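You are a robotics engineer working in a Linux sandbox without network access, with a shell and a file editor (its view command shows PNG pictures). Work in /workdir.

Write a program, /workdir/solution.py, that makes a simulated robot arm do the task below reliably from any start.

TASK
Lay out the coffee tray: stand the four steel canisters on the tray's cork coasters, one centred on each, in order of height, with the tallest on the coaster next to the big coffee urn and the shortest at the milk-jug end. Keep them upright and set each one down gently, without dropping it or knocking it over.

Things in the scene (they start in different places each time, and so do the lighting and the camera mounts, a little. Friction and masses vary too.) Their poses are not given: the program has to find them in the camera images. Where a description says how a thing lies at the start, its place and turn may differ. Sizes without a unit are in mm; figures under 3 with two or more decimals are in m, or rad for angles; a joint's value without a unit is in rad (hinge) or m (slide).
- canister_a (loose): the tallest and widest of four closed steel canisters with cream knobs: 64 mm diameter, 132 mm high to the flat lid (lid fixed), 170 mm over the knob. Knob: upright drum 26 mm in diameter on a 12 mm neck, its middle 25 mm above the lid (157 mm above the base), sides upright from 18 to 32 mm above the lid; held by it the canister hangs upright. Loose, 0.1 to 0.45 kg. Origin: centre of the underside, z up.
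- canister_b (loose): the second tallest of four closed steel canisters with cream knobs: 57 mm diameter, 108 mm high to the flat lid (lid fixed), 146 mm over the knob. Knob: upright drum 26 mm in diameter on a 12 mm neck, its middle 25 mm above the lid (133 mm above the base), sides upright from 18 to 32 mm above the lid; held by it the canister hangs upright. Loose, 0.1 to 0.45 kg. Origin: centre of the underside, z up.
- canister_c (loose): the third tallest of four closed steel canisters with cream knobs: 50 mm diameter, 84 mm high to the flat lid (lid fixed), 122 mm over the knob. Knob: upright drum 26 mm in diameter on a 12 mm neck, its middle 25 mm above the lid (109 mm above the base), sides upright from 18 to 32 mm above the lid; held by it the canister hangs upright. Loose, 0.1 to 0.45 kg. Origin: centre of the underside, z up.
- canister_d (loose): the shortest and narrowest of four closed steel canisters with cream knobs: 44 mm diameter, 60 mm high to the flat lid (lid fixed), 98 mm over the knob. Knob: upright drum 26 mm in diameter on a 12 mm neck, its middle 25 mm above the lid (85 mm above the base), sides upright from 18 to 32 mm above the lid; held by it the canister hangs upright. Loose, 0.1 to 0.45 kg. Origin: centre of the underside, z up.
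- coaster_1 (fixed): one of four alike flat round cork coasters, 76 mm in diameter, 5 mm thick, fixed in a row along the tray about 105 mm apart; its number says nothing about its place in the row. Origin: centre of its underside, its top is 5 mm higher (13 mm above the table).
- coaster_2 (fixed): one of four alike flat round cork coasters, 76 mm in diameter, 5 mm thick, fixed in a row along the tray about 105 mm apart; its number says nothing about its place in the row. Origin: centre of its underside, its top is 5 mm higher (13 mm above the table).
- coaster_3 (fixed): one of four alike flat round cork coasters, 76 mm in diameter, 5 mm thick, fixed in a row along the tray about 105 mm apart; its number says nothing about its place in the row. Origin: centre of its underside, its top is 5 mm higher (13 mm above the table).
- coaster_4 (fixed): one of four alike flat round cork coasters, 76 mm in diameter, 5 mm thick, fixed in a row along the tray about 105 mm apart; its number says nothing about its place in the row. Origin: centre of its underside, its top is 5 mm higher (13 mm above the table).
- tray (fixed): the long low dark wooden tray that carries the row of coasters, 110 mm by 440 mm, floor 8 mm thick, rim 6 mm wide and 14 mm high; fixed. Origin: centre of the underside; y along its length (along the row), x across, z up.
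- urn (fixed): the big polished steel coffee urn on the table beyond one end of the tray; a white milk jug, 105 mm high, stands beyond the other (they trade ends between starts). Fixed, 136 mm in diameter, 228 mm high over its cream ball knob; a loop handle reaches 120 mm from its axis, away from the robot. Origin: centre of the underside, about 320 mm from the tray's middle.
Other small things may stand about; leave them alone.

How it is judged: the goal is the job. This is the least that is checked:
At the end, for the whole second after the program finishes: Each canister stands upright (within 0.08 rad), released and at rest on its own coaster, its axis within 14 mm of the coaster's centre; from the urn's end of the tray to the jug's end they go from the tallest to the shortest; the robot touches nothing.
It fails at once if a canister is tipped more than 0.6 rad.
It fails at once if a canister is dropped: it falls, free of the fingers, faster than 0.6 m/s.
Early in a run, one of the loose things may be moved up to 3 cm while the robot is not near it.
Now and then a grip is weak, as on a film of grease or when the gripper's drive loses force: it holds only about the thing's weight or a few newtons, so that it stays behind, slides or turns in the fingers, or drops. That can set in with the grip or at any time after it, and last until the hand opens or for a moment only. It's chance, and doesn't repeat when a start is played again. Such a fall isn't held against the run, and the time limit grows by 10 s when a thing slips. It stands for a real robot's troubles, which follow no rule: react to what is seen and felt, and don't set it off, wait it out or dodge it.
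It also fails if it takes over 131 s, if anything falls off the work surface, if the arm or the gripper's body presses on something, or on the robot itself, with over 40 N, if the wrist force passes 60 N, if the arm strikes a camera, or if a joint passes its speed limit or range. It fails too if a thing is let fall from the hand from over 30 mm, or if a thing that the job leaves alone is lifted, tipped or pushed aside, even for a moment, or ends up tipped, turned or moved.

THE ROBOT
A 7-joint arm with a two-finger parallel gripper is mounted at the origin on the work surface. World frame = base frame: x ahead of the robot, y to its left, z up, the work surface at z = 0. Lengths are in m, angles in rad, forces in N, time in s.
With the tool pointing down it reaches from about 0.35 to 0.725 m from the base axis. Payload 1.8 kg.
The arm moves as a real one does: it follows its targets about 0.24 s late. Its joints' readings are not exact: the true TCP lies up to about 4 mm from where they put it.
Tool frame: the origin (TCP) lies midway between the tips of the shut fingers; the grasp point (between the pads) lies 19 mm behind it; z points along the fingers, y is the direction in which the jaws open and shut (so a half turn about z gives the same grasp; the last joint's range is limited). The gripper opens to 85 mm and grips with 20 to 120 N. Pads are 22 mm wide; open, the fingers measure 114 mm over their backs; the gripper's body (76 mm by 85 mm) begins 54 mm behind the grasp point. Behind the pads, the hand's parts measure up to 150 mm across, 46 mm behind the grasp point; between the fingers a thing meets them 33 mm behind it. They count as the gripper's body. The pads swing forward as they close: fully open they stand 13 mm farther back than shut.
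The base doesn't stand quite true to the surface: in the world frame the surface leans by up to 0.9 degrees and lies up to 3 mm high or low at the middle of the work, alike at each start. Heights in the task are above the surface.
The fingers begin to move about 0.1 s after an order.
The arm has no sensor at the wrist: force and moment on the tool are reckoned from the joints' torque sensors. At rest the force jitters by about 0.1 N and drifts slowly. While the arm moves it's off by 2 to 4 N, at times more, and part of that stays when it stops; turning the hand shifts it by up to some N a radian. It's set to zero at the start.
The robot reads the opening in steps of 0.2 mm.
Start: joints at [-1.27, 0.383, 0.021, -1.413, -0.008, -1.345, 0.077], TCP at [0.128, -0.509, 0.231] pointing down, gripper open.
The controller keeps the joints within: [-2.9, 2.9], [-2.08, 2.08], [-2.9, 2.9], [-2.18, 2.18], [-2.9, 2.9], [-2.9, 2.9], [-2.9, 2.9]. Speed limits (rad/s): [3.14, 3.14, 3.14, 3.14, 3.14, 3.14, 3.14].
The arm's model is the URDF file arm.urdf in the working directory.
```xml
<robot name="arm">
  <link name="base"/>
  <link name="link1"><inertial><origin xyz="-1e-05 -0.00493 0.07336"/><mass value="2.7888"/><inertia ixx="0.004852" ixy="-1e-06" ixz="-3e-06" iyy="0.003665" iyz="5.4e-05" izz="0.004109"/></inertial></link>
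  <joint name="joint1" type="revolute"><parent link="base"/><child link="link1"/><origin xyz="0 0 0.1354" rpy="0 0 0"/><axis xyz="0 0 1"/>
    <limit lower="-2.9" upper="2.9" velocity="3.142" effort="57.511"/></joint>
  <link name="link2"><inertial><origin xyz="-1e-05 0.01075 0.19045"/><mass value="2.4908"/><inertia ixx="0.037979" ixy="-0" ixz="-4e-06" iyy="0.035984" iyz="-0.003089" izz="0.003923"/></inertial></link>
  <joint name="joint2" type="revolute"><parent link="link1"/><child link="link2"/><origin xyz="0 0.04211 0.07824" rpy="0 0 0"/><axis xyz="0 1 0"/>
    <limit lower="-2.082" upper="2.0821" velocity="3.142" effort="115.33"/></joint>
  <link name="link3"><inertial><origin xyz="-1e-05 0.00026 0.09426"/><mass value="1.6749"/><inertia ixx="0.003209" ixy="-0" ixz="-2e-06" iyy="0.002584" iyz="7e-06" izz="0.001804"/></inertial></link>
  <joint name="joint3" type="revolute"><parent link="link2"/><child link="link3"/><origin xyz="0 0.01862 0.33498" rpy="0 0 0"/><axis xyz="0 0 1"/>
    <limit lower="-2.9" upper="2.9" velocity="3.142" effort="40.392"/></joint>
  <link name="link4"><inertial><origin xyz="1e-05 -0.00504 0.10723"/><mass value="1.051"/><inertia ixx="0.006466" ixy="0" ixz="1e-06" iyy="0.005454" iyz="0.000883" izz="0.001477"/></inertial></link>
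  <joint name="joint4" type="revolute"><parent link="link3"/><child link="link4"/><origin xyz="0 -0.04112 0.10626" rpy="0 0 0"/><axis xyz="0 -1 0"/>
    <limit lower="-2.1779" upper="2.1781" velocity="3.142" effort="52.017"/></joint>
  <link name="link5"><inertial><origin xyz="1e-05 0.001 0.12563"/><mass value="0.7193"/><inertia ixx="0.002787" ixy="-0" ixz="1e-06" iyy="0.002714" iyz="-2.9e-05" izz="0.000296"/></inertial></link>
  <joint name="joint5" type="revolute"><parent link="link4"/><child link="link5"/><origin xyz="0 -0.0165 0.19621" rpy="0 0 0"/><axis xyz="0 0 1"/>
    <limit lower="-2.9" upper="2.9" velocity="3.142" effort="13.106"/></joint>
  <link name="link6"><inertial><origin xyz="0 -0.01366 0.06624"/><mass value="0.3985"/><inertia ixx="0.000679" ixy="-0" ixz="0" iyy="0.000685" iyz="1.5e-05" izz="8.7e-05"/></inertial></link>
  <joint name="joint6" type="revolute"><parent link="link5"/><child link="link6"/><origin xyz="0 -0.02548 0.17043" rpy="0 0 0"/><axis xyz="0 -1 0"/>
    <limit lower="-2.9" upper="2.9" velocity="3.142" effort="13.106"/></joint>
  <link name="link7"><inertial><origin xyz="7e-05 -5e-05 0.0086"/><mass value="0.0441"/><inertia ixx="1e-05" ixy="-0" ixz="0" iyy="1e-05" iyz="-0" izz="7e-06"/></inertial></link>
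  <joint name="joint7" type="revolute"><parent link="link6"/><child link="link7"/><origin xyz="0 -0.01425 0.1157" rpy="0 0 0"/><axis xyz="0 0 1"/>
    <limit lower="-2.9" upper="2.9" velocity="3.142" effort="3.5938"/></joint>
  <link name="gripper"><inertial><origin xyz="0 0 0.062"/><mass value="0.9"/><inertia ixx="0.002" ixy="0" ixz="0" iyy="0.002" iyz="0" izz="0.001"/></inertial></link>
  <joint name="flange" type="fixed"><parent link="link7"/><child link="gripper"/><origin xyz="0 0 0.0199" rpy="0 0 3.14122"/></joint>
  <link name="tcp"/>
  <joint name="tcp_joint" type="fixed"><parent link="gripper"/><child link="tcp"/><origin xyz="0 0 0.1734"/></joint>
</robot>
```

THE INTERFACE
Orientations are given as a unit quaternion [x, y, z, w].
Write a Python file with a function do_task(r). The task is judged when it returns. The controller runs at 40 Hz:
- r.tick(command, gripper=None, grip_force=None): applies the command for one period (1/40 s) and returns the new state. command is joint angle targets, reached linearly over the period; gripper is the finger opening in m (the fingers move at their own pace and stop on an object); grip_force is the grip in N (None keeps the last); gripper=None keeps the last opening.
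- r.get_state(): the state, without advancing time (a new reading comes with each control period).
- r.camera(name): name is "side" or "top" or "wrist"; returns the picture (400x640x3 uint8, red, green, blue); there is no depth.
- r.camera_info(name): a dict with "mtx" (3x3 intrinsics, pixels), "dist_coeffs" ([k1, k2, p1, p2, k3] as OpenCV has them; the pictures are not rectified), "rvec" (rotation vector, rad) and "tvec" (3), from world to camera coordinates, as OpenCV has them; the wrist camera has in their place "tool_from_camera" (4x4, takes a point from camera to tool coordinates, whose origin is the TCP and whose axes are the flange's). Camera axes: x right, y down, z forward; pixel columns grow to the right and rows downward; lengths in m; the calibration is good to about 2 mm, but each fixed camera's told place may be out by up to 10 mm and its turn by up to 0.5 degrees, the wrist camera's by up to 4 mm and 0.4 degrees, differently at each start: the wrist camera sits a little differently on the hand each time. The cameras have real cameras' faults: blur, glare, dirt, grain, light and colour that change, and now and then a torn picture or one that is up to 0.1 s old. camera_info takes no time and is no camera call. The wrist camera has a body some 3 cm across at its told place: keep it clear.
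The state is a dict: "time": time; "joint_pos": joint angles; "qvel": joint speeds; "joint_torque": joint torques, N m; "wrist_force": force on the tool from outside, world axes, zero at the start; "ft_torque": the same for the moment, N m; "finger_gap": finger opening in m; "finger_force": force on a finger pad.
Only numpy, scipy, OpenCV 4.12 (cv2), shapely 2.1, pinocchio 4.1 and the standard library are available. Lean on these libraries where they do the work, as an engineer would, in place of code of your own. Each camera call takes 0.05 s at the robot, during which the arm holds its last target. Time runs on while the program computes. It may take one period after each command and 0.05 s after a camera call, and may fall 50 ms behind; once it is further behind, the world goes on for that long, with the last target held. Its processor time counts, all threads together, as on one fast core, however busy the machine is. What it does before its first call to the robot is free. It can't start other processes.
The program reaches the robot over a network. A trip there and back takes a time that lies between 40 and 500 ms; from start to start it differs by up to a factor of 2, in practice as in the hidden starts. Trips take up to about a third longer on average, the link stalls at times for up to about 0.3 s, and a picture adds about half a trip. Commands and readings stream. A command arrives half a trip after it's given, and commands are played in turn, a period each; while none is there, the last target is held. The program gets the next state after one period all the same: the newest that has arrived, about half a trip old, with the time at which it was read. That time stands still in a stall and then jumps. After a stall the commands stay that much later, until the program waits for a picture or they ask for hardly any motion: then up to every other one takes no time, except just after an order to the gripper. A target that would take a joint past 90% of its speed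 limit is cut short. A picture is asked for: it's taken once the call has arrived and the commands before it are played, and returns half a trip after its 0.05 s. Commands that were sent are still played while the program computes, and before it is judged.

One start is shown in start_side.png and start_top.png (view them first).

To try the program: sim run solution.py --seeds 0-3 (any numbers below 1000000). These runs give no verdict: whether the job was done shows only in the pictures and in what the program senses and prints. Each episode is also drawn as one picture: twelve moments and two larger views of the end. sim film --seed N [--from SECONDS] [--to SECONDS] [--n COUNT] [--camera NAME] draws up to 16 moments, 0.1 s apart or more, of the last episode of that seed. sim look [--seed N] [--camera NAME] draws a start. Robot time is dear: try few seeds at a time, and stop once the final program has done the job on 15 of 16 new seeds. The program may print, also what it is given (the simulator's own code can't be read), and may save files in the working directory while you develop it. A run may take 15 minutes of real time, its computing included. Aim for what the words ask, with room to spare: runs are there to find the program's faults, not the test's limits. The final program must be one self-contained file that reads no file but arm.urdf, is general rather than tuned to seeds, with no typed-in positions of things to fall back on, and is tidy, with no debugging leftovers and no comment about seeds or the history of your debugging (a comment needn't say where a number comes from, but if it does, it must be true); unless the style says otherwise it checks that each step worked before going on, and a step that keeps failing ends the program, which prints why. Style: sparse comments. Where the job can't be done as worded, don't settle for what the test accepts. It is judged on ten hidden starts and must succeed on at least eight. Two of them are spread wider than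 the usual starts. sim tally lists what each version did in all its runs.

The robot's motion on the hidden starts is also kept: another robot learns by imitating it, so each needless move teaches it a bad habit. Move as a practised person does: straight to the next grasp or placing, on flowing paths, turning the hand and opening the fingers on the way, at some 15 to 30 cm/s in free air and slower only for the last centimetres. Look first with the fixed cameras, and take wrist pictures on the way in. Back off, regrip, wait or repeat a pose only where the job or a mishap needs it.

View /workdir/start_side.png

View /workdir/start_top.png

```bash
cd /workdir; ls -la; sim --help; nproc; python -V; cat arm.urdf | head -5
```

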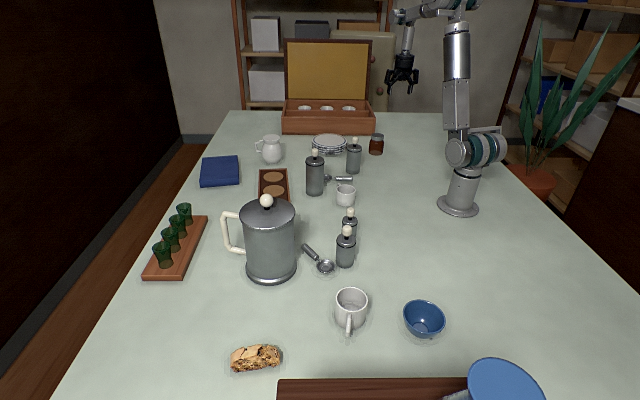

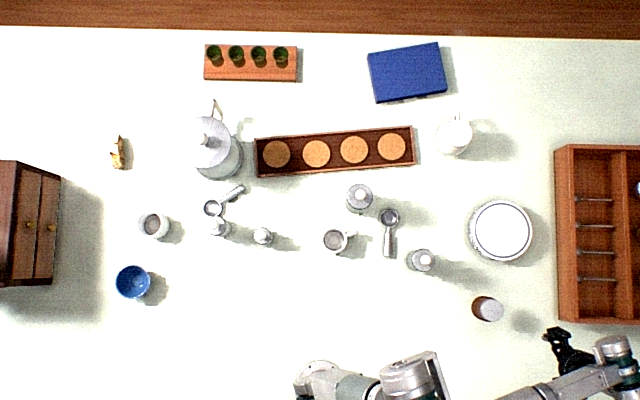

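```text
total 644
drwxr-xr-x  3 agent agent   4096 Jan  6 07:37 .
drwxr-xr-x 23 root  root    4096 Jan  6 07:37 ..
-rw-r--r--  1 agent agent   3451 Jan  1  1970 arm.urdf
drwxr-xr-x  2 agent agent   4096 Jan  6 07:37 pics
-rw-r--r--  1 agent agent 374374 Jan  1  1970 start_side.png
-rw-r--r--  1 agent agent 264349 Jan  1  1970 start_top.png
usage: sim [-h] {run,look,film,tally} ...

positional arguments:
  {run,look,film,tally}

options:
  -h, --help            show this help message and exit
4
Python 3.13.15
<robot name="arm">
  <link name="base"/>
  <link name="link1"><inertial><origin xyz="-1e-05 -0.00493 0.07336"/><mass value="2.7888"/><inertia ixx="0.004852" ixy="-1e-06" ixz="-3e-06" iyy="0.003665" iyz="5.4e-05" izz="0.004109"/></inertial></link>
  <joint name="joint1" type="revolute"><parent link="base"/><child link="link1"/><origin xyz="0 0 0.1354" rpy="0 0 0"/><axis xyz="0 0 1"/>
    <limit lower="-2.9" upper="2.9" velocity="3.142" effort="57.511"/></joint>
```

```bash
cd /workdir; for c in run look film tally; do sim $c --help; done; ls pics; sim look --seed 1; sim look --seed 2 --camera wrist
```

```text
usage: sim run [-h] [--seeds SEEDS] [--film] program

positional arguments:
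  program

options:
  -h, --help     show this help message and exit
  --seeds SEEDS
  --film
usage: sim look [-h] [--seed SEED] [--camera CAMERA]

options:
  -h, --help       show this help message and exit
  --seed SEED
  --camera CAMERA
usage: sim film [-h] [--seed SEED] [--from START] [--to STOP] [--n N]
                [--camera CAMERA]

options:
  -h, --help       show this help message and exit
  --seed SEED
  --from START
  --to STOP
  --n N
  --camera CAMERA
usage: sim tally [-h] [program]

positional arguments:
  program

options:
  -h, --help  show this help message and exit
picture: /workdir/pics/look_1.png
picture: /workdir/pics/look_2.png
```

```bash
cd /workdir; mkdir -p data; cat > grab.py <<'E'
import numpy as np, cv2, pickle, time, os
def do_task(r):
    d={}
    s=r.get_state(); print(s)
    for n in ("top","side","wrist"):
        d[n+"_info"]=r.camera_info(n)
        d[n]=[r.camera(n) for _ in range(2 if n!="wrist" else 1)]
        print(n,d[n+"_info"], r.get_state()["time"])
    d["state"]=s
    k=len(os.listdir("data"))
    pickle.dump(d,open(f"data/g{time.time_ns()}_{os.getpid()}.pkl","wb"))
E
time sim run grab.py --seeds 0-1; ls data pics
```

View /workdir/pics/look_1.png

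View /workdir/pics/look_2.png

```text
seed 0: ran (2.07 s)
  peaks (forces smoothed over 0.04 s; joint_speed as a share of its limit): {'wrist_N': 0.23, 'joint_speed': 0.01}
  printed:
    {'time': 0.0, 'joint_pos': array([-1.27217248e+00,  3.83322126e-01,  2.59335080e-02, -1.41370872e+00,
           -1.01983963e-03, -1.34387202e+00,  7.39150404e-02]), 'qvel': array([-0.00274025, -0.00077498, -0.00225086, -0.0003607 ,  0.00242539,
            0.00209575, -0.00012088]), 'joint_torque': array([ 9.42059291e-03, -2.22914456e+01, -6.23269740e-01,  1.07340829e+01,
           -4.52227910e-01, -4.03066746e-02,  3.35772960e-02]), 'wrist_force': array([0., 0., 0.]), 'ft_torque': array([-0.00163119, -0.00105512, -0.00245358]), 'finger_force': 0.0, 'finger_gap': 0.085405}
    top {'mtx': array([[535.39,   0.  , 319.5 ],
           [  0.  , 535.39, 199.5 ],
           [  0.  ,   0.  ,   1.  ]]), 'dist_coeffs': array([0., 0., 0., 0., 0.]), 'rvec': array([ 2.14705993, -2.16900374,  0.13387828]), 'tvec': array([-0.00568041,  0.5001937 ,  1.40952947])} 0.2583
    side {'mtx': array([[343.75555556,   0.        , 319.5       ],
           [  0.        , 343.75555556, 199.5       ],
           [  0.        ,   0.        ,   1.        ]]), 'dist_coeffs': array([-0.,  0.,  0.,  0.,  0.]), 'rvec': array([-0.02776282,  2.7279567 , -1.50873901]), 'tvec': array([0.49771505, 0.04638771, 1.16103985])} 0.575
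    wrist {'mtx': array([[391.36,   0.  , 322.73],
           [  0.  , 390.91, 199.64],
           [  0.  ,   0.  ,   1.  ]]), 'dist_coeffs': array([-5.458e-02,  6.029e-02,  8.000e-05,  9.400e-04, -1.958e-02]), 'tool_from_camera': array([[-3.37136615e-04, -9.59558233e-01, -2.81510006e-01,
             7.20059345e-02],
           [ 9.99999511e-01, -6.18668391e-05, -9.86720221e-04,
             2.17921408e-02],
           [ 9.29399378e-04, -2.81510201e-01,  9.59557785e-01,
            -1.42369094e-01],
           [ 0.00000000e+00,  0.00000000e+00,  0.00000000e+00,
             1.00000000e+00]])} 0.7167
seed 1: ran (2.01 s)
  peaks (forces smoothed over 0.04 s; joint_speed as a share of its limit): {'wrist_N': 0.23, 'joint_speed': 0.01}
  printed:
    {'time': 0.0, 'joint_pos': array([-1.27216035e+00,  3.83333241e-01,  2.59165933e-02, -1.41372079e+00,
           -1.01641340e-03, -1.34383994e+00,  7.38910670e-02]), 'qvel': array([-2.65122695e-03, -5.48896926e-04, -1.08937863e-03,  1.65958575e-04,
            2.50180840e-03,  1.63364947e-03,  5.35358081e-05]), 'joint_torque': array([ 1.43152161e-02, -2.22550250e+01, -6.05761008e-01,  1.07774376e+01,
           -4.19784861e-01, -2.63185954e-02,  3.30070466e-02]), 'wrist_force': array([0., 0., 0.]), 'ft_torque': array([ 0.00242121, -0.00553962,  0.00163895]), 'finger_force': 0.0, 'finger_gap': 0.085405}
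    top {'mtx': array([[535.39,   0.  , 319.5 ],
           [  0.  , 535.39, 199.5 ],
           [  0.  ,   0.  ,   1.  ]]), 'dist_coeffs': array([0., 0., 0., 0., 0.]), 'rvec': array([ 2.12872989, -2.17270705,  0.13369372]), 'tvec': array([0.02063198, 0.49048354, 1.42661947])} 0.25
    side {'mtx': array([[343.75555556,   0.        , 319.5       ],
           [  0.        , 343.75555556, 199.5       ],
           [  0.        ,   0.        ,   1.        ]]), 'dist_coeffs': array([-0.,  0.,  0.,  0.,  0.]), 'rvec': array([ 0.03977919,  2.74907626, -1.50988531]), 'tvec': array([0.49408661, 0.02095044, 1.18296097])} 0.5333
    wrist {'mtx': array([[391.36,   0.  , 322.73],
           [  0.  , 390.91, 199.64],
           [  0.  ,   0.  ,   1.  ]]), 'dist_coeffs': array([-5.458e-02,  6.029e-02,  8.000e-05,  9.400e-04, -1.958e-02]), 'tool_from_camera': array([[-3.37136615e-04, -9.59558233e-01, -2.81510006e-01,
             7.20059647e-02],
           [ 9.99999511e-01, -6.18668391e-05, -9.86720221e-04,
             2.17912805e-02],
           [ 9.29399378e-04, -2.81510201e-01,  9.59557785e-01,
            -1.42367419e-01],
           [ 0.00000000e+00,  0.00000000e+00,  0.00000000e+00,
             1.00000000e+00]])} 0.6667
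2 run
data:
g1799221072012420373_1048.pkl
g1799221073014016624_1049.pkl

pics:
look_1.png
look_2.png

real	0m5.525s
user	0m0.028s
sys	0m0.007s
```

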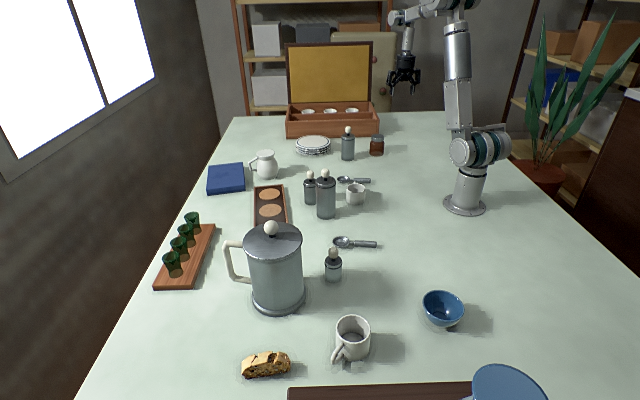

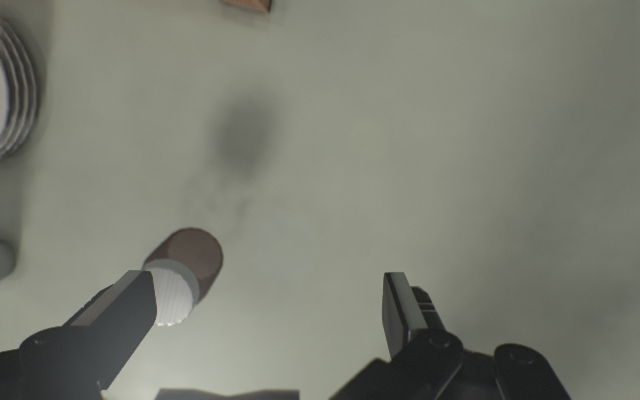

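```bash
cd /workdir; rm data/*; cat > grab.py <<'E'
import numpy as np, cv2, pickle, time, os
def do_task(r):
    d={}
    s=r.get_state()
    for n in ("top","side"):
        d[n+"_info"]=r.camera_info(n)
        d[n]=[r.camera(n) for _ in range(2)]
    d["state"]=s
    f=f"data/g{time.time_ns()}_{os.getpid()}.pkl"
    pickle.dump(d,open(f,"wb")); print(f, r.get_state()["time"])
E
sim run grab.py --seeds 0-23 > grab.log; python - <<'E'
import re,os
t=open('grab.log').read()
for s,f in re.findall(r'seed (\d+):.*?(data/\S+)',t,re.S): os.rename(f,f'data/s{s}.pkl')
print(re.findall(r'pkl (\S+)',t))
import pickle,cv2,numpy as np
for cam in('top','side'):
  for k in range(4):
    ims=[pickle.load(open(f'data/s{i}.pkl','rb'))[cam][0][:,:,::-1] for i in range(6*k,6*k+6)]
    cv2.imwrite(f'pics/{cam}{k}.png',np.vstack([np.hstack(ims[i:i+2]) for i in (0,2,4)]))
E
```

View /workdir/pics/top0.png

View /workdir/pics/side0.png

View /workdir/pics/top1.png

View /workdir/pics/side1.png

```text
['0.575', '0.5333', '0.6667', '0.5667', '0.6083', '0.7417', '0.575', '0.7', '0.5417', '0.5667', '0.5083', '0.6583', '0.5083', '0.55', '0.6083', '0.6167', '0.6', '0.6333', '0.5583', '0.65', '0.5083', '0.8083', '0.575', '0.5417']
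```

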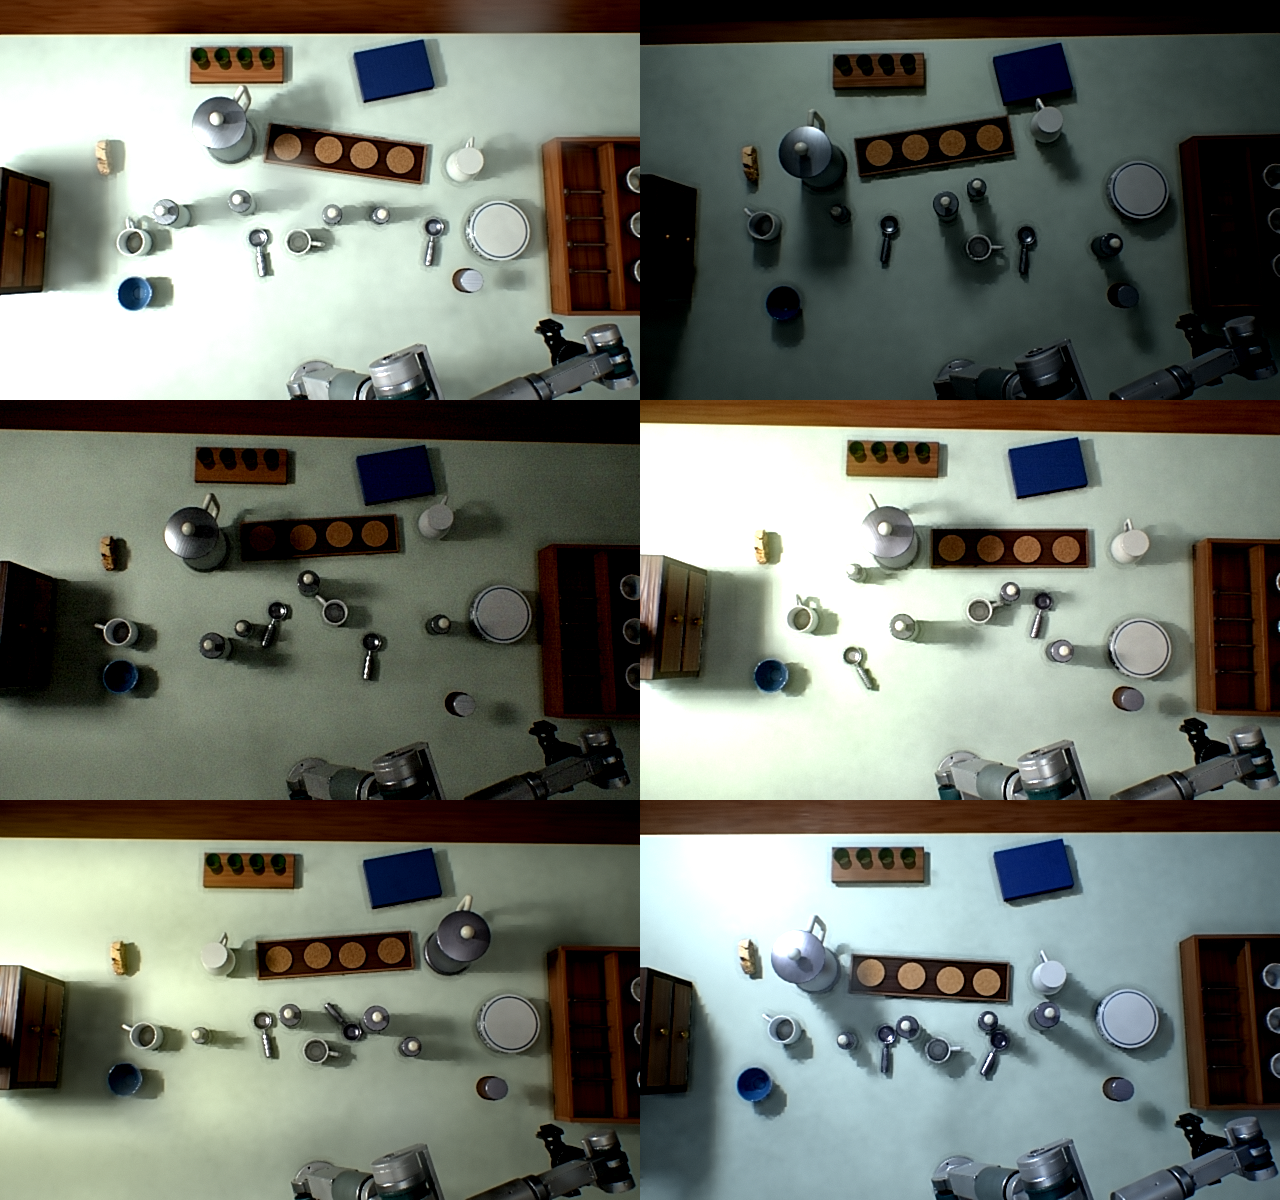

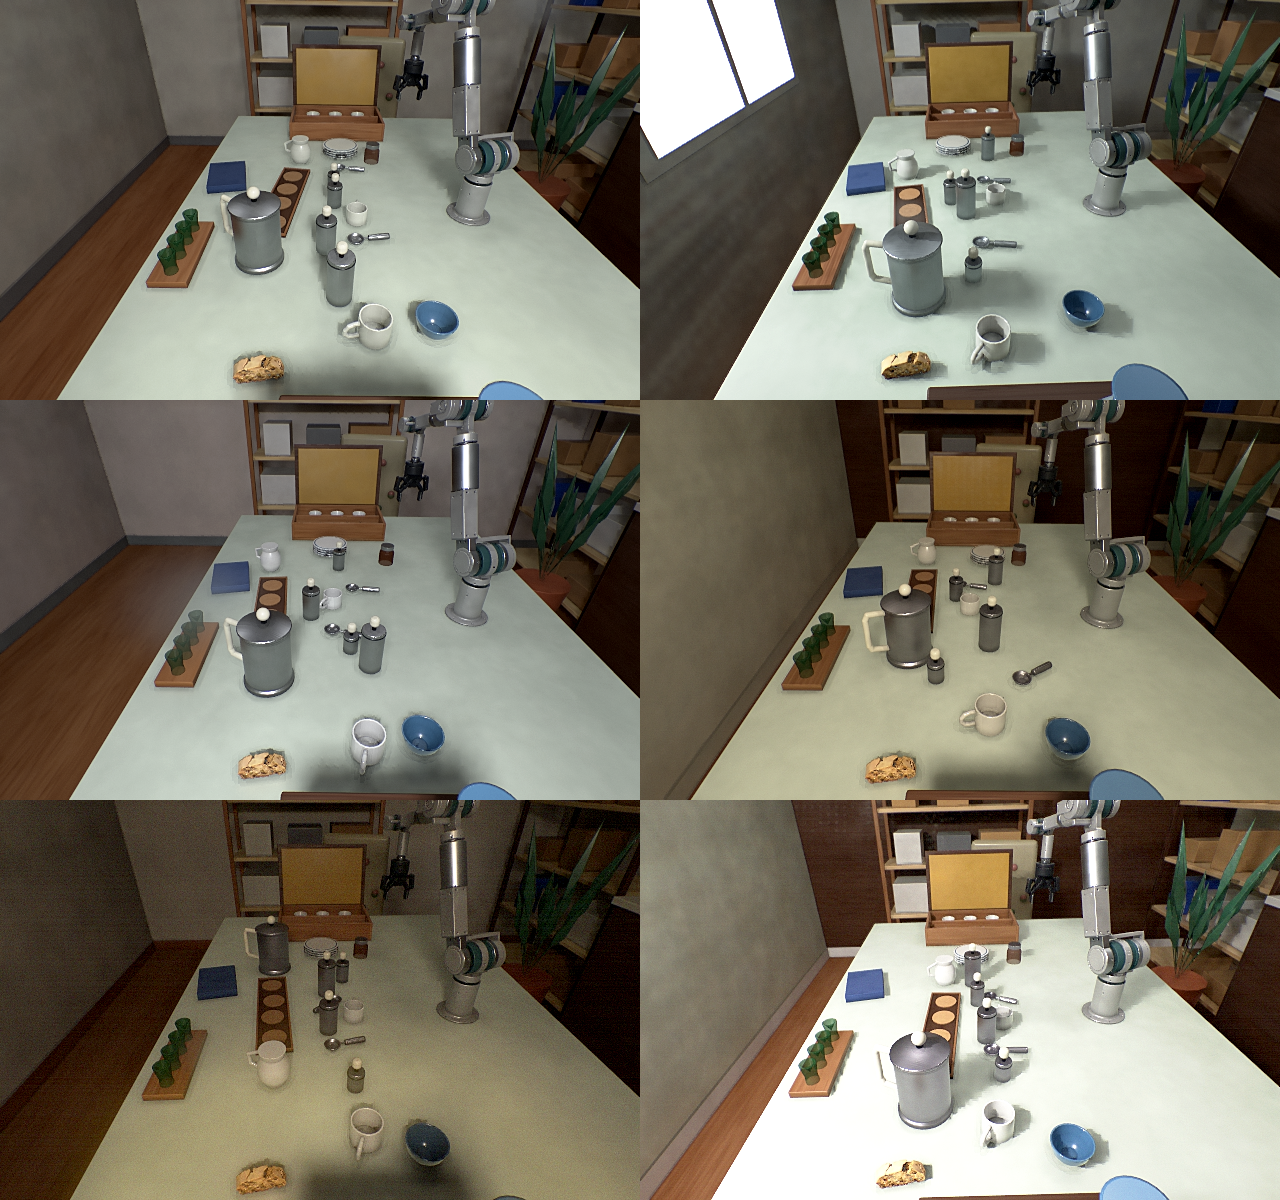

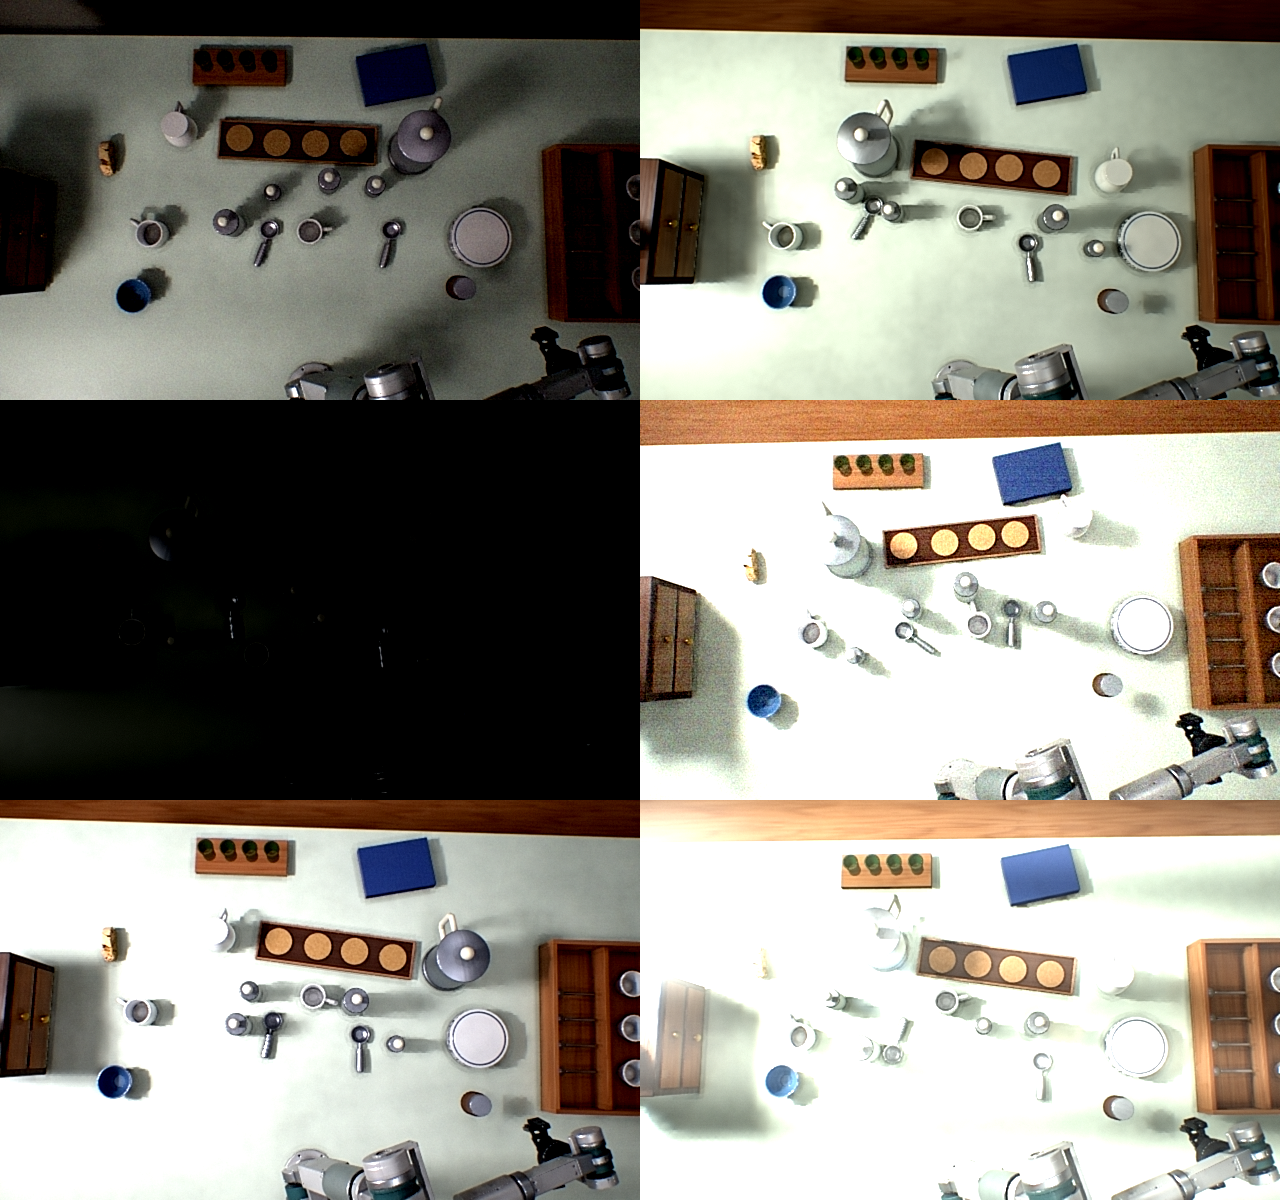

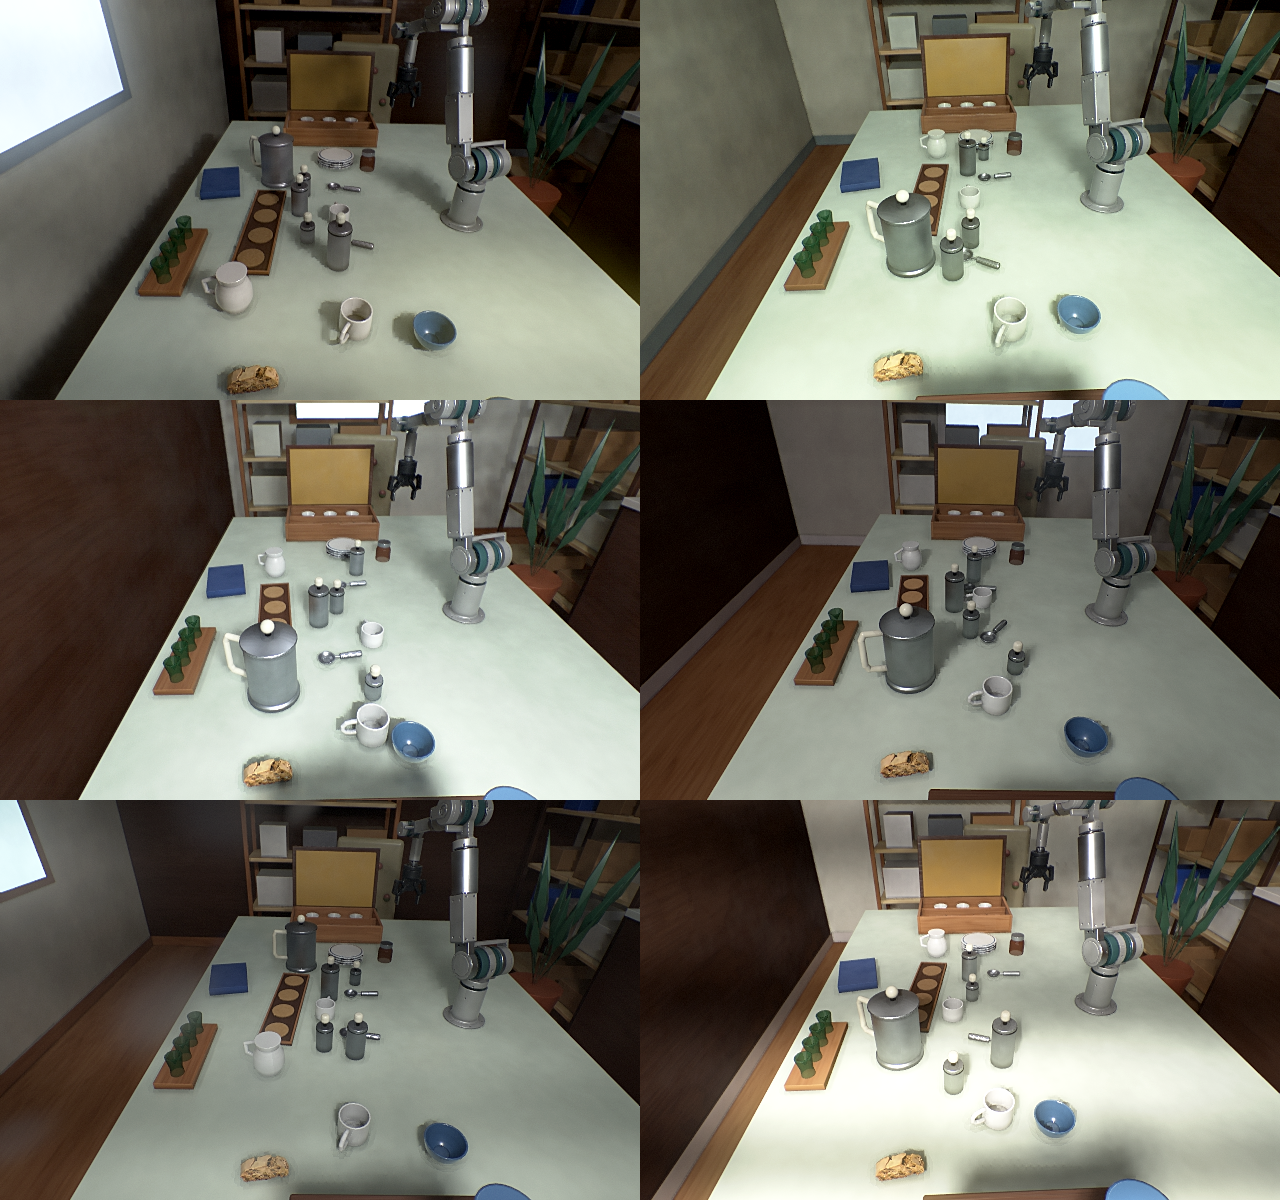

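View /workdir/pics/top2.png

View /workdir/pics/top3.png

View /workdir/pics/side2.png

View /workdir/pics/side3.png

```bash
cd /workdir; python - <<'E'
import pickle,cv2,numpy as np
np.set_printoptions(precision=3,suppress=True)
for i in range(24):
    d=pickle.load(open(f'data/s{i}.pkl','rb'))
    o=[]
    for c in('top','side'):
        I=d[c+'_info'];R=cv2.Rodrigues(I['rvec'])[0]
        o+=[[round(x.mean(),1) for x in d[c]],-R.T@I['tvec']]
    print(i,[float(x) for x in o[0]],o[1],[float(x) for x in o[2]],o[3])
d=pickle.load(open(f'data/s8.pkl','rb'))
cv2.imwrite('pics/a.png',np.vstack([np.uint8(255*np.clip(x[:,:,::-1]/20.,0,1)**.5) for x in d['top']]))
E
```

View /workdir/pics/a.png

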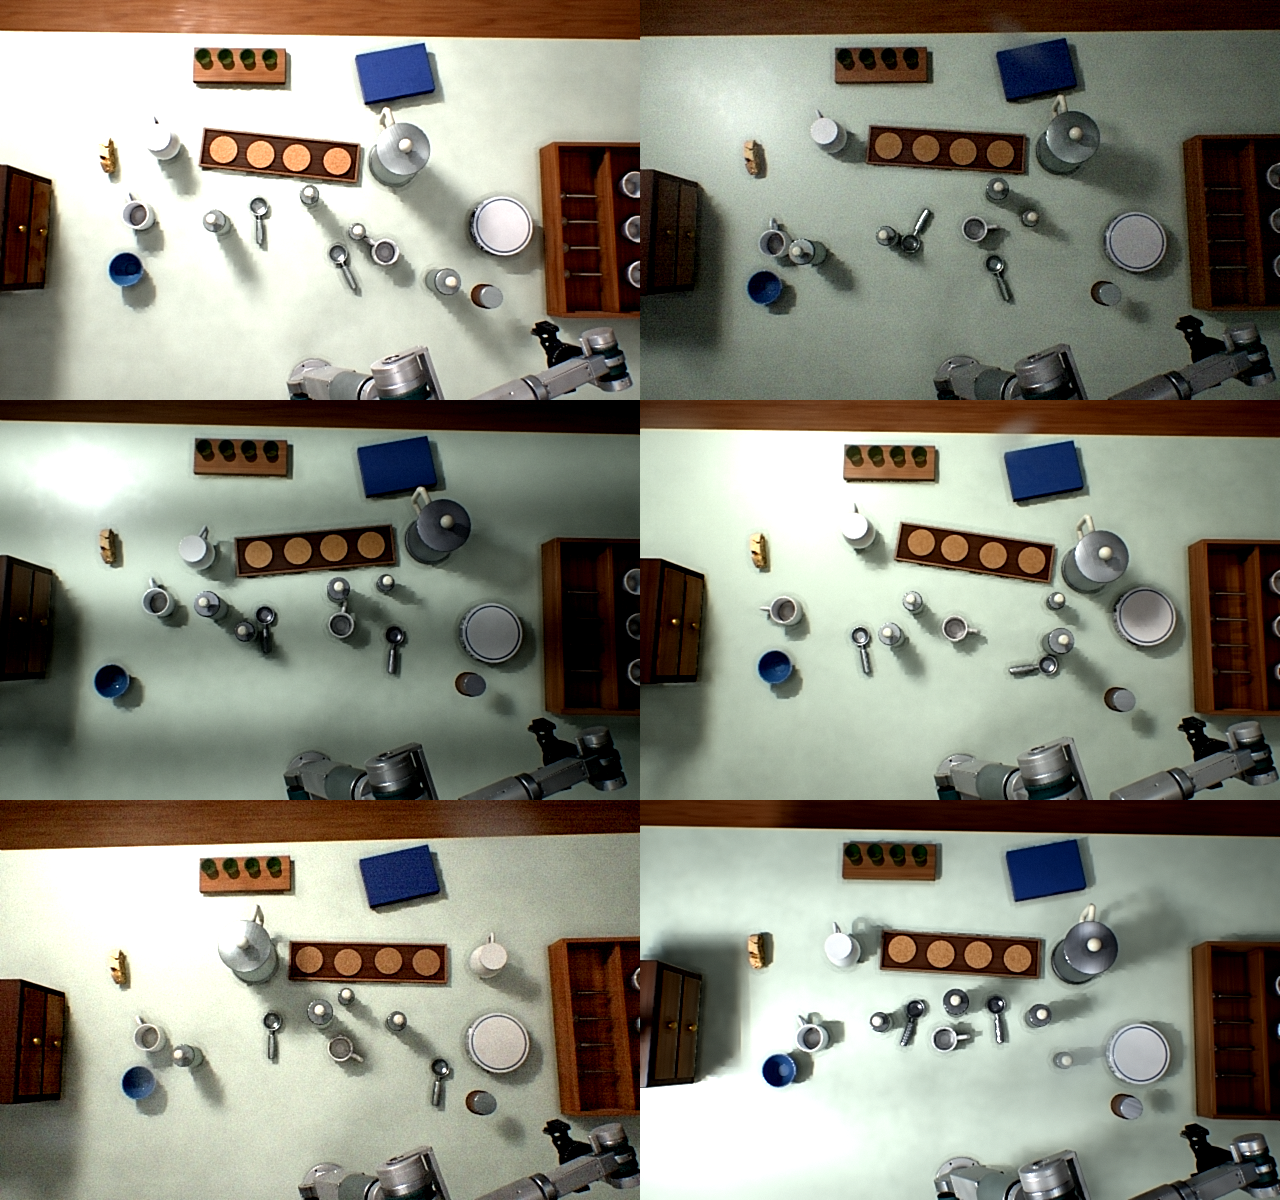

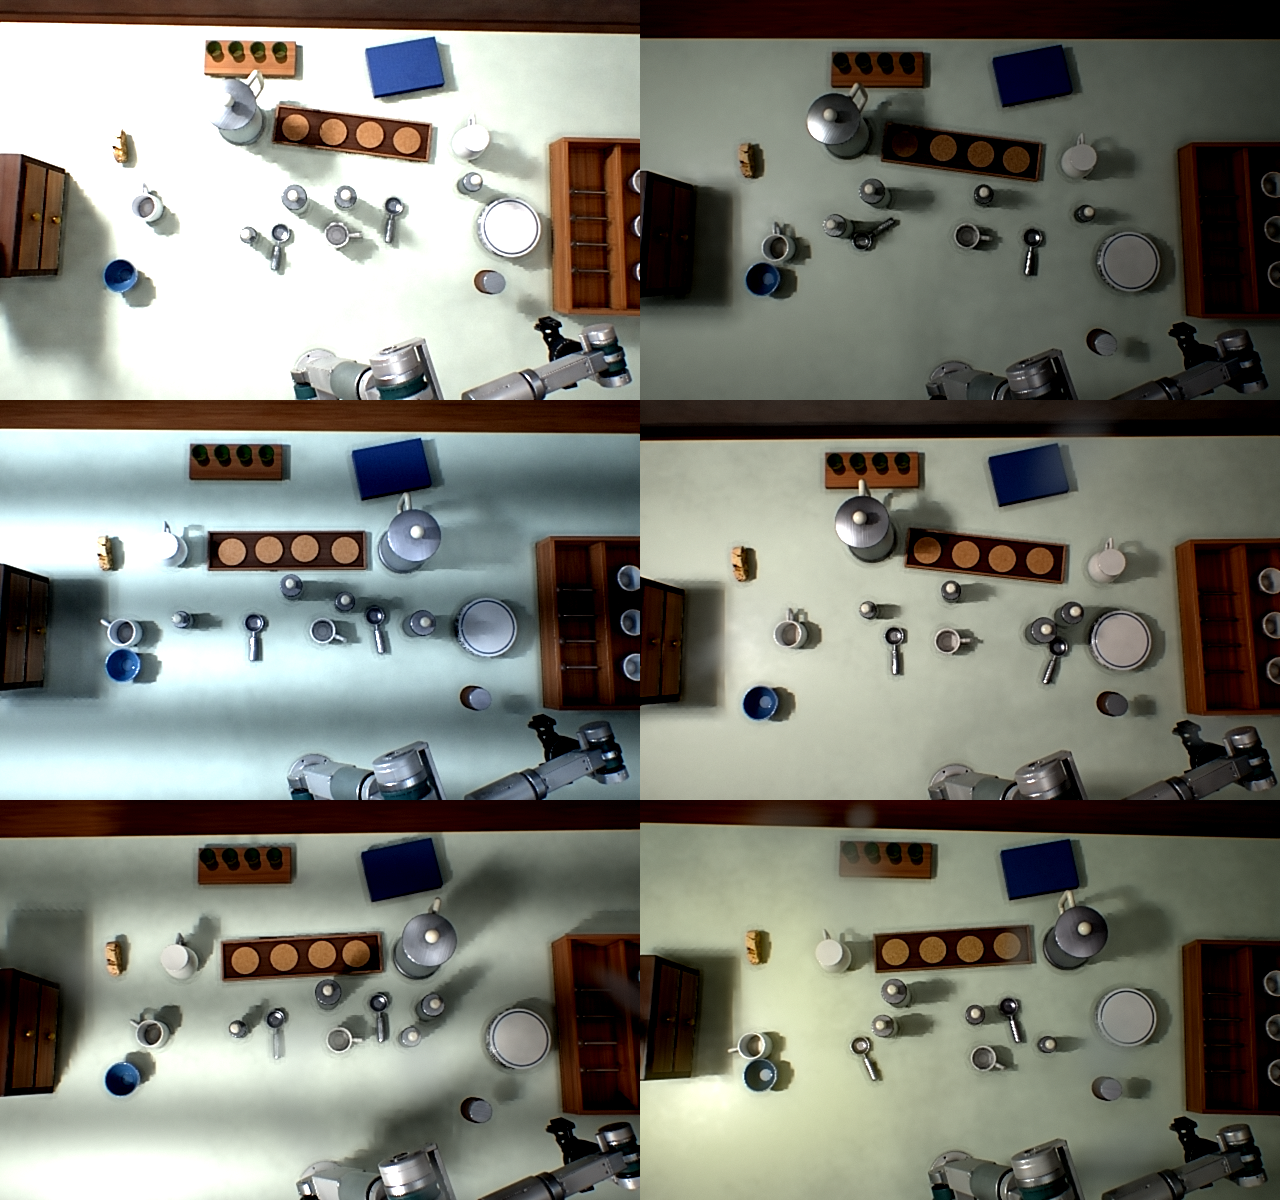

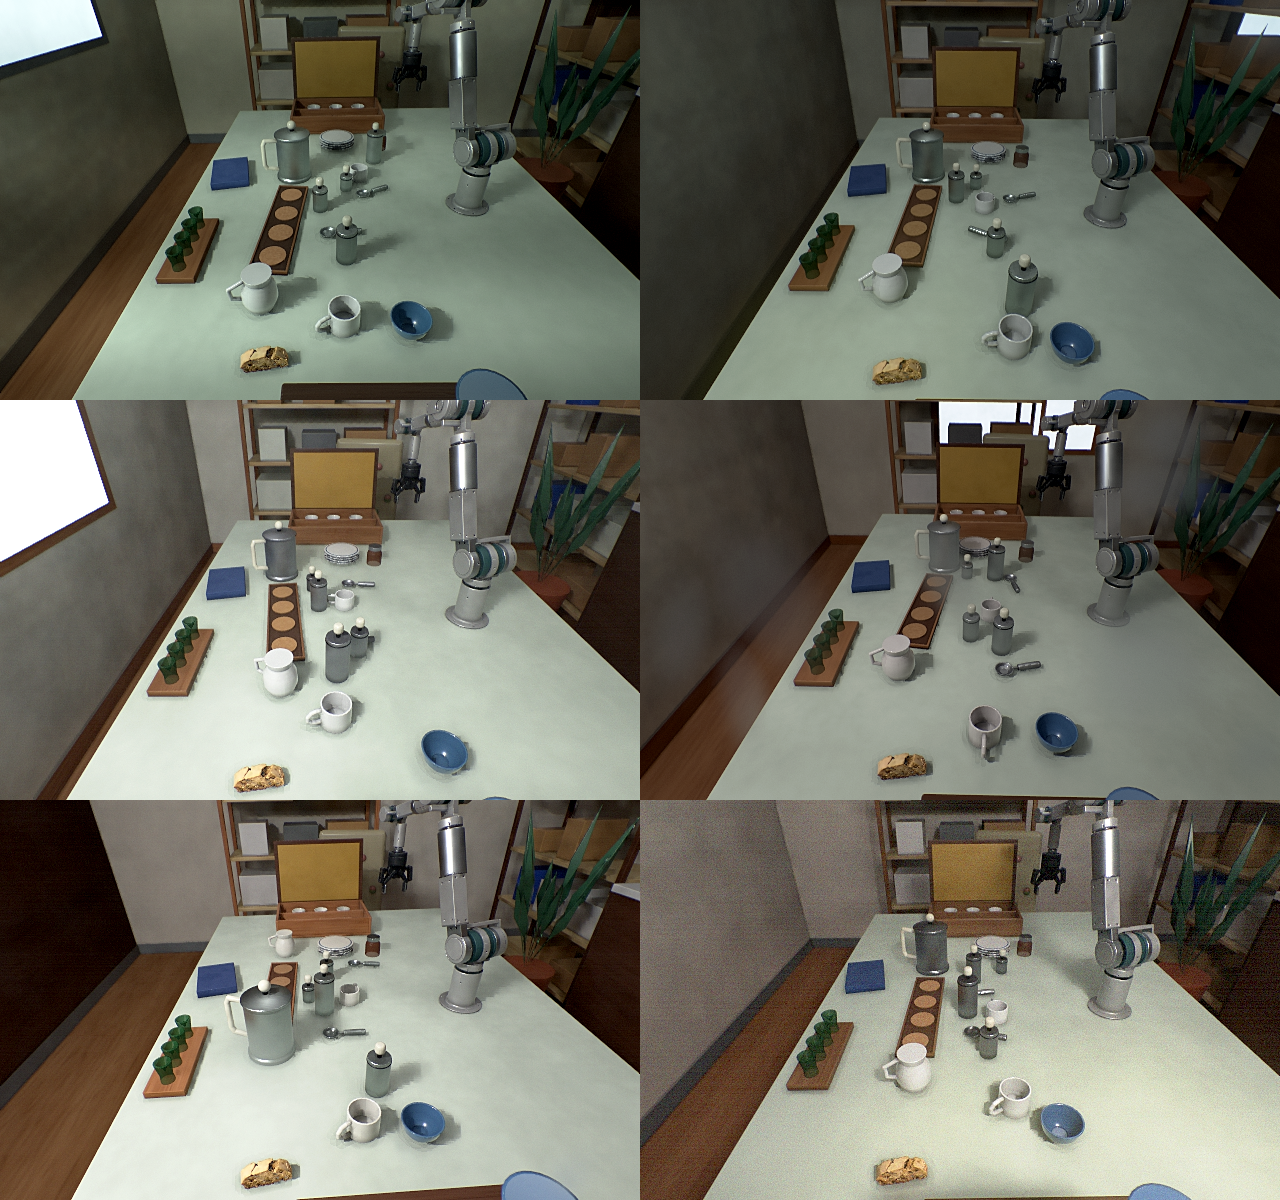

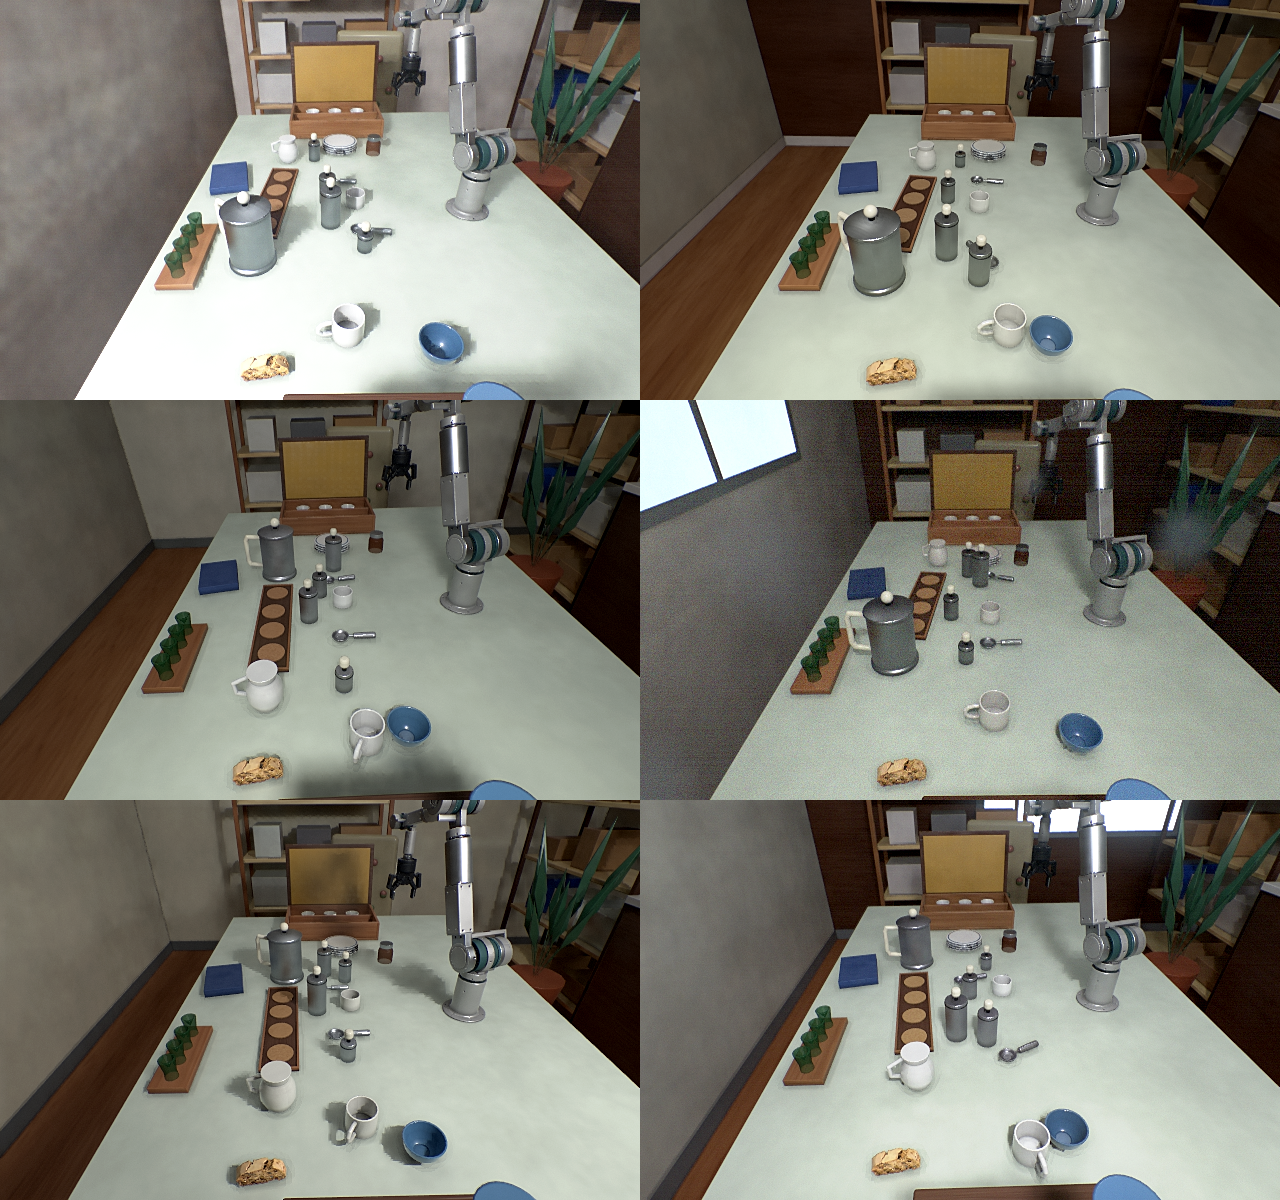

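```text
0 [160.4, 160.4] [ 0.323 -0.009  1.46 ] [113.4, 113.3] [0.513 0.961 0.641]
1 [49.5, 49.5] [0.301 0.003 1.478] [123.0, 123.0] [0.513 0.975 0.656]
2 [67.8, 67.7] [0.316 0.018 1.488] [107.0, 88.6] [0.511 0.981 0.679]
3 [156.2, 156.1] [0.328 0.002 1.488] [94.5, 85.5] [0.493 0.988 0.644]
4 [110.1, 112.0] [ 0.303 -0.011  1.48 ] [71.0, 71.4] [0.529 0.946 0.671]
5 [130.8, 130.8] [0.313 0.014 1.469] [146.5, 160.5] [0.494 0.971 0.664]
6 [77.2, 77.0] [ 0.338 -0.011  1.474] [100.9, 99.9] [0.512 0.965 0.658]
7 [145.4, 145.6] [ 0.296 -0.008  1.464] [135.0, 139.6] [0.494 0.959 0.664]
8 [0.7, 0.7] [0.335 0.008 1.477] [118.7, 122.7] [0.527 0.96  0.683]
9 [200.1, 200.0] [0.316 0.003 1.485] [81.7, 100.3] [0.526 0.979 0.663]
10 [169.5, 169.5] [ 0.34  -0.01   1.489] [87.9, 88.8] [0.53  0.983 0.683]
11 [218.9, 211.8] [ 0.308 -0.006  1.491] [125.8, 112.6] [0.522 0.958 0.688]
12 [172.5, 172.4] [0.32  0.009 1.472] [87.8, 85.6] [0.495 0.982 0.677]
13 [97.7, 97.6] [0.337 0.    1.488] [76.0, 76.1] [0.5   0.967 0.676]
14 [101.1, 106.8] [0.333 0.005 1.478] [136.3, 136.2] [0.504 0.958 0.66 ]
15 [142.5, 142.5] [0.312 0.005 1.487] [86.8, 109.3] [0.508 0.975 0.673]
16 [145.9, 145.8] [ 0.311 -0.021  1.483] [118.3, 118.2] [0.531 0.948 0.65 ]
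17 [145.1, 145.0] [0.338 0.015 1.469] [124.9, 109.5] [0.506 0.953 0.648]
18 [184.7, 184.7] [ 0.325 -0.016  1.479] [154.7, 166.0] [0.501 0.973 0.677]
19 [70.9, 70.9] [ 0.338 -0.004  1.477] [104.7, 104.7] [0.513 0.962 0.668]
20 [133.6, 133.9] [0.335 0.018 1.489] [99.3, 76.6] [0.502 0.952 0.653]
21 [113.6, 113.3] [0.334 0.018 1.473] [112.7, 112.6] [0.503 0.974 0.658]
22 [117.4, 117.0] [ 0.304 -0.012  1.458] [110.1, 140.8] [0.51  0.96  0.667]
23 [106.9, 106.9] [0.325 0.003 1.492] [127.0, 104.8] [0.497 0.955 0.673]
```

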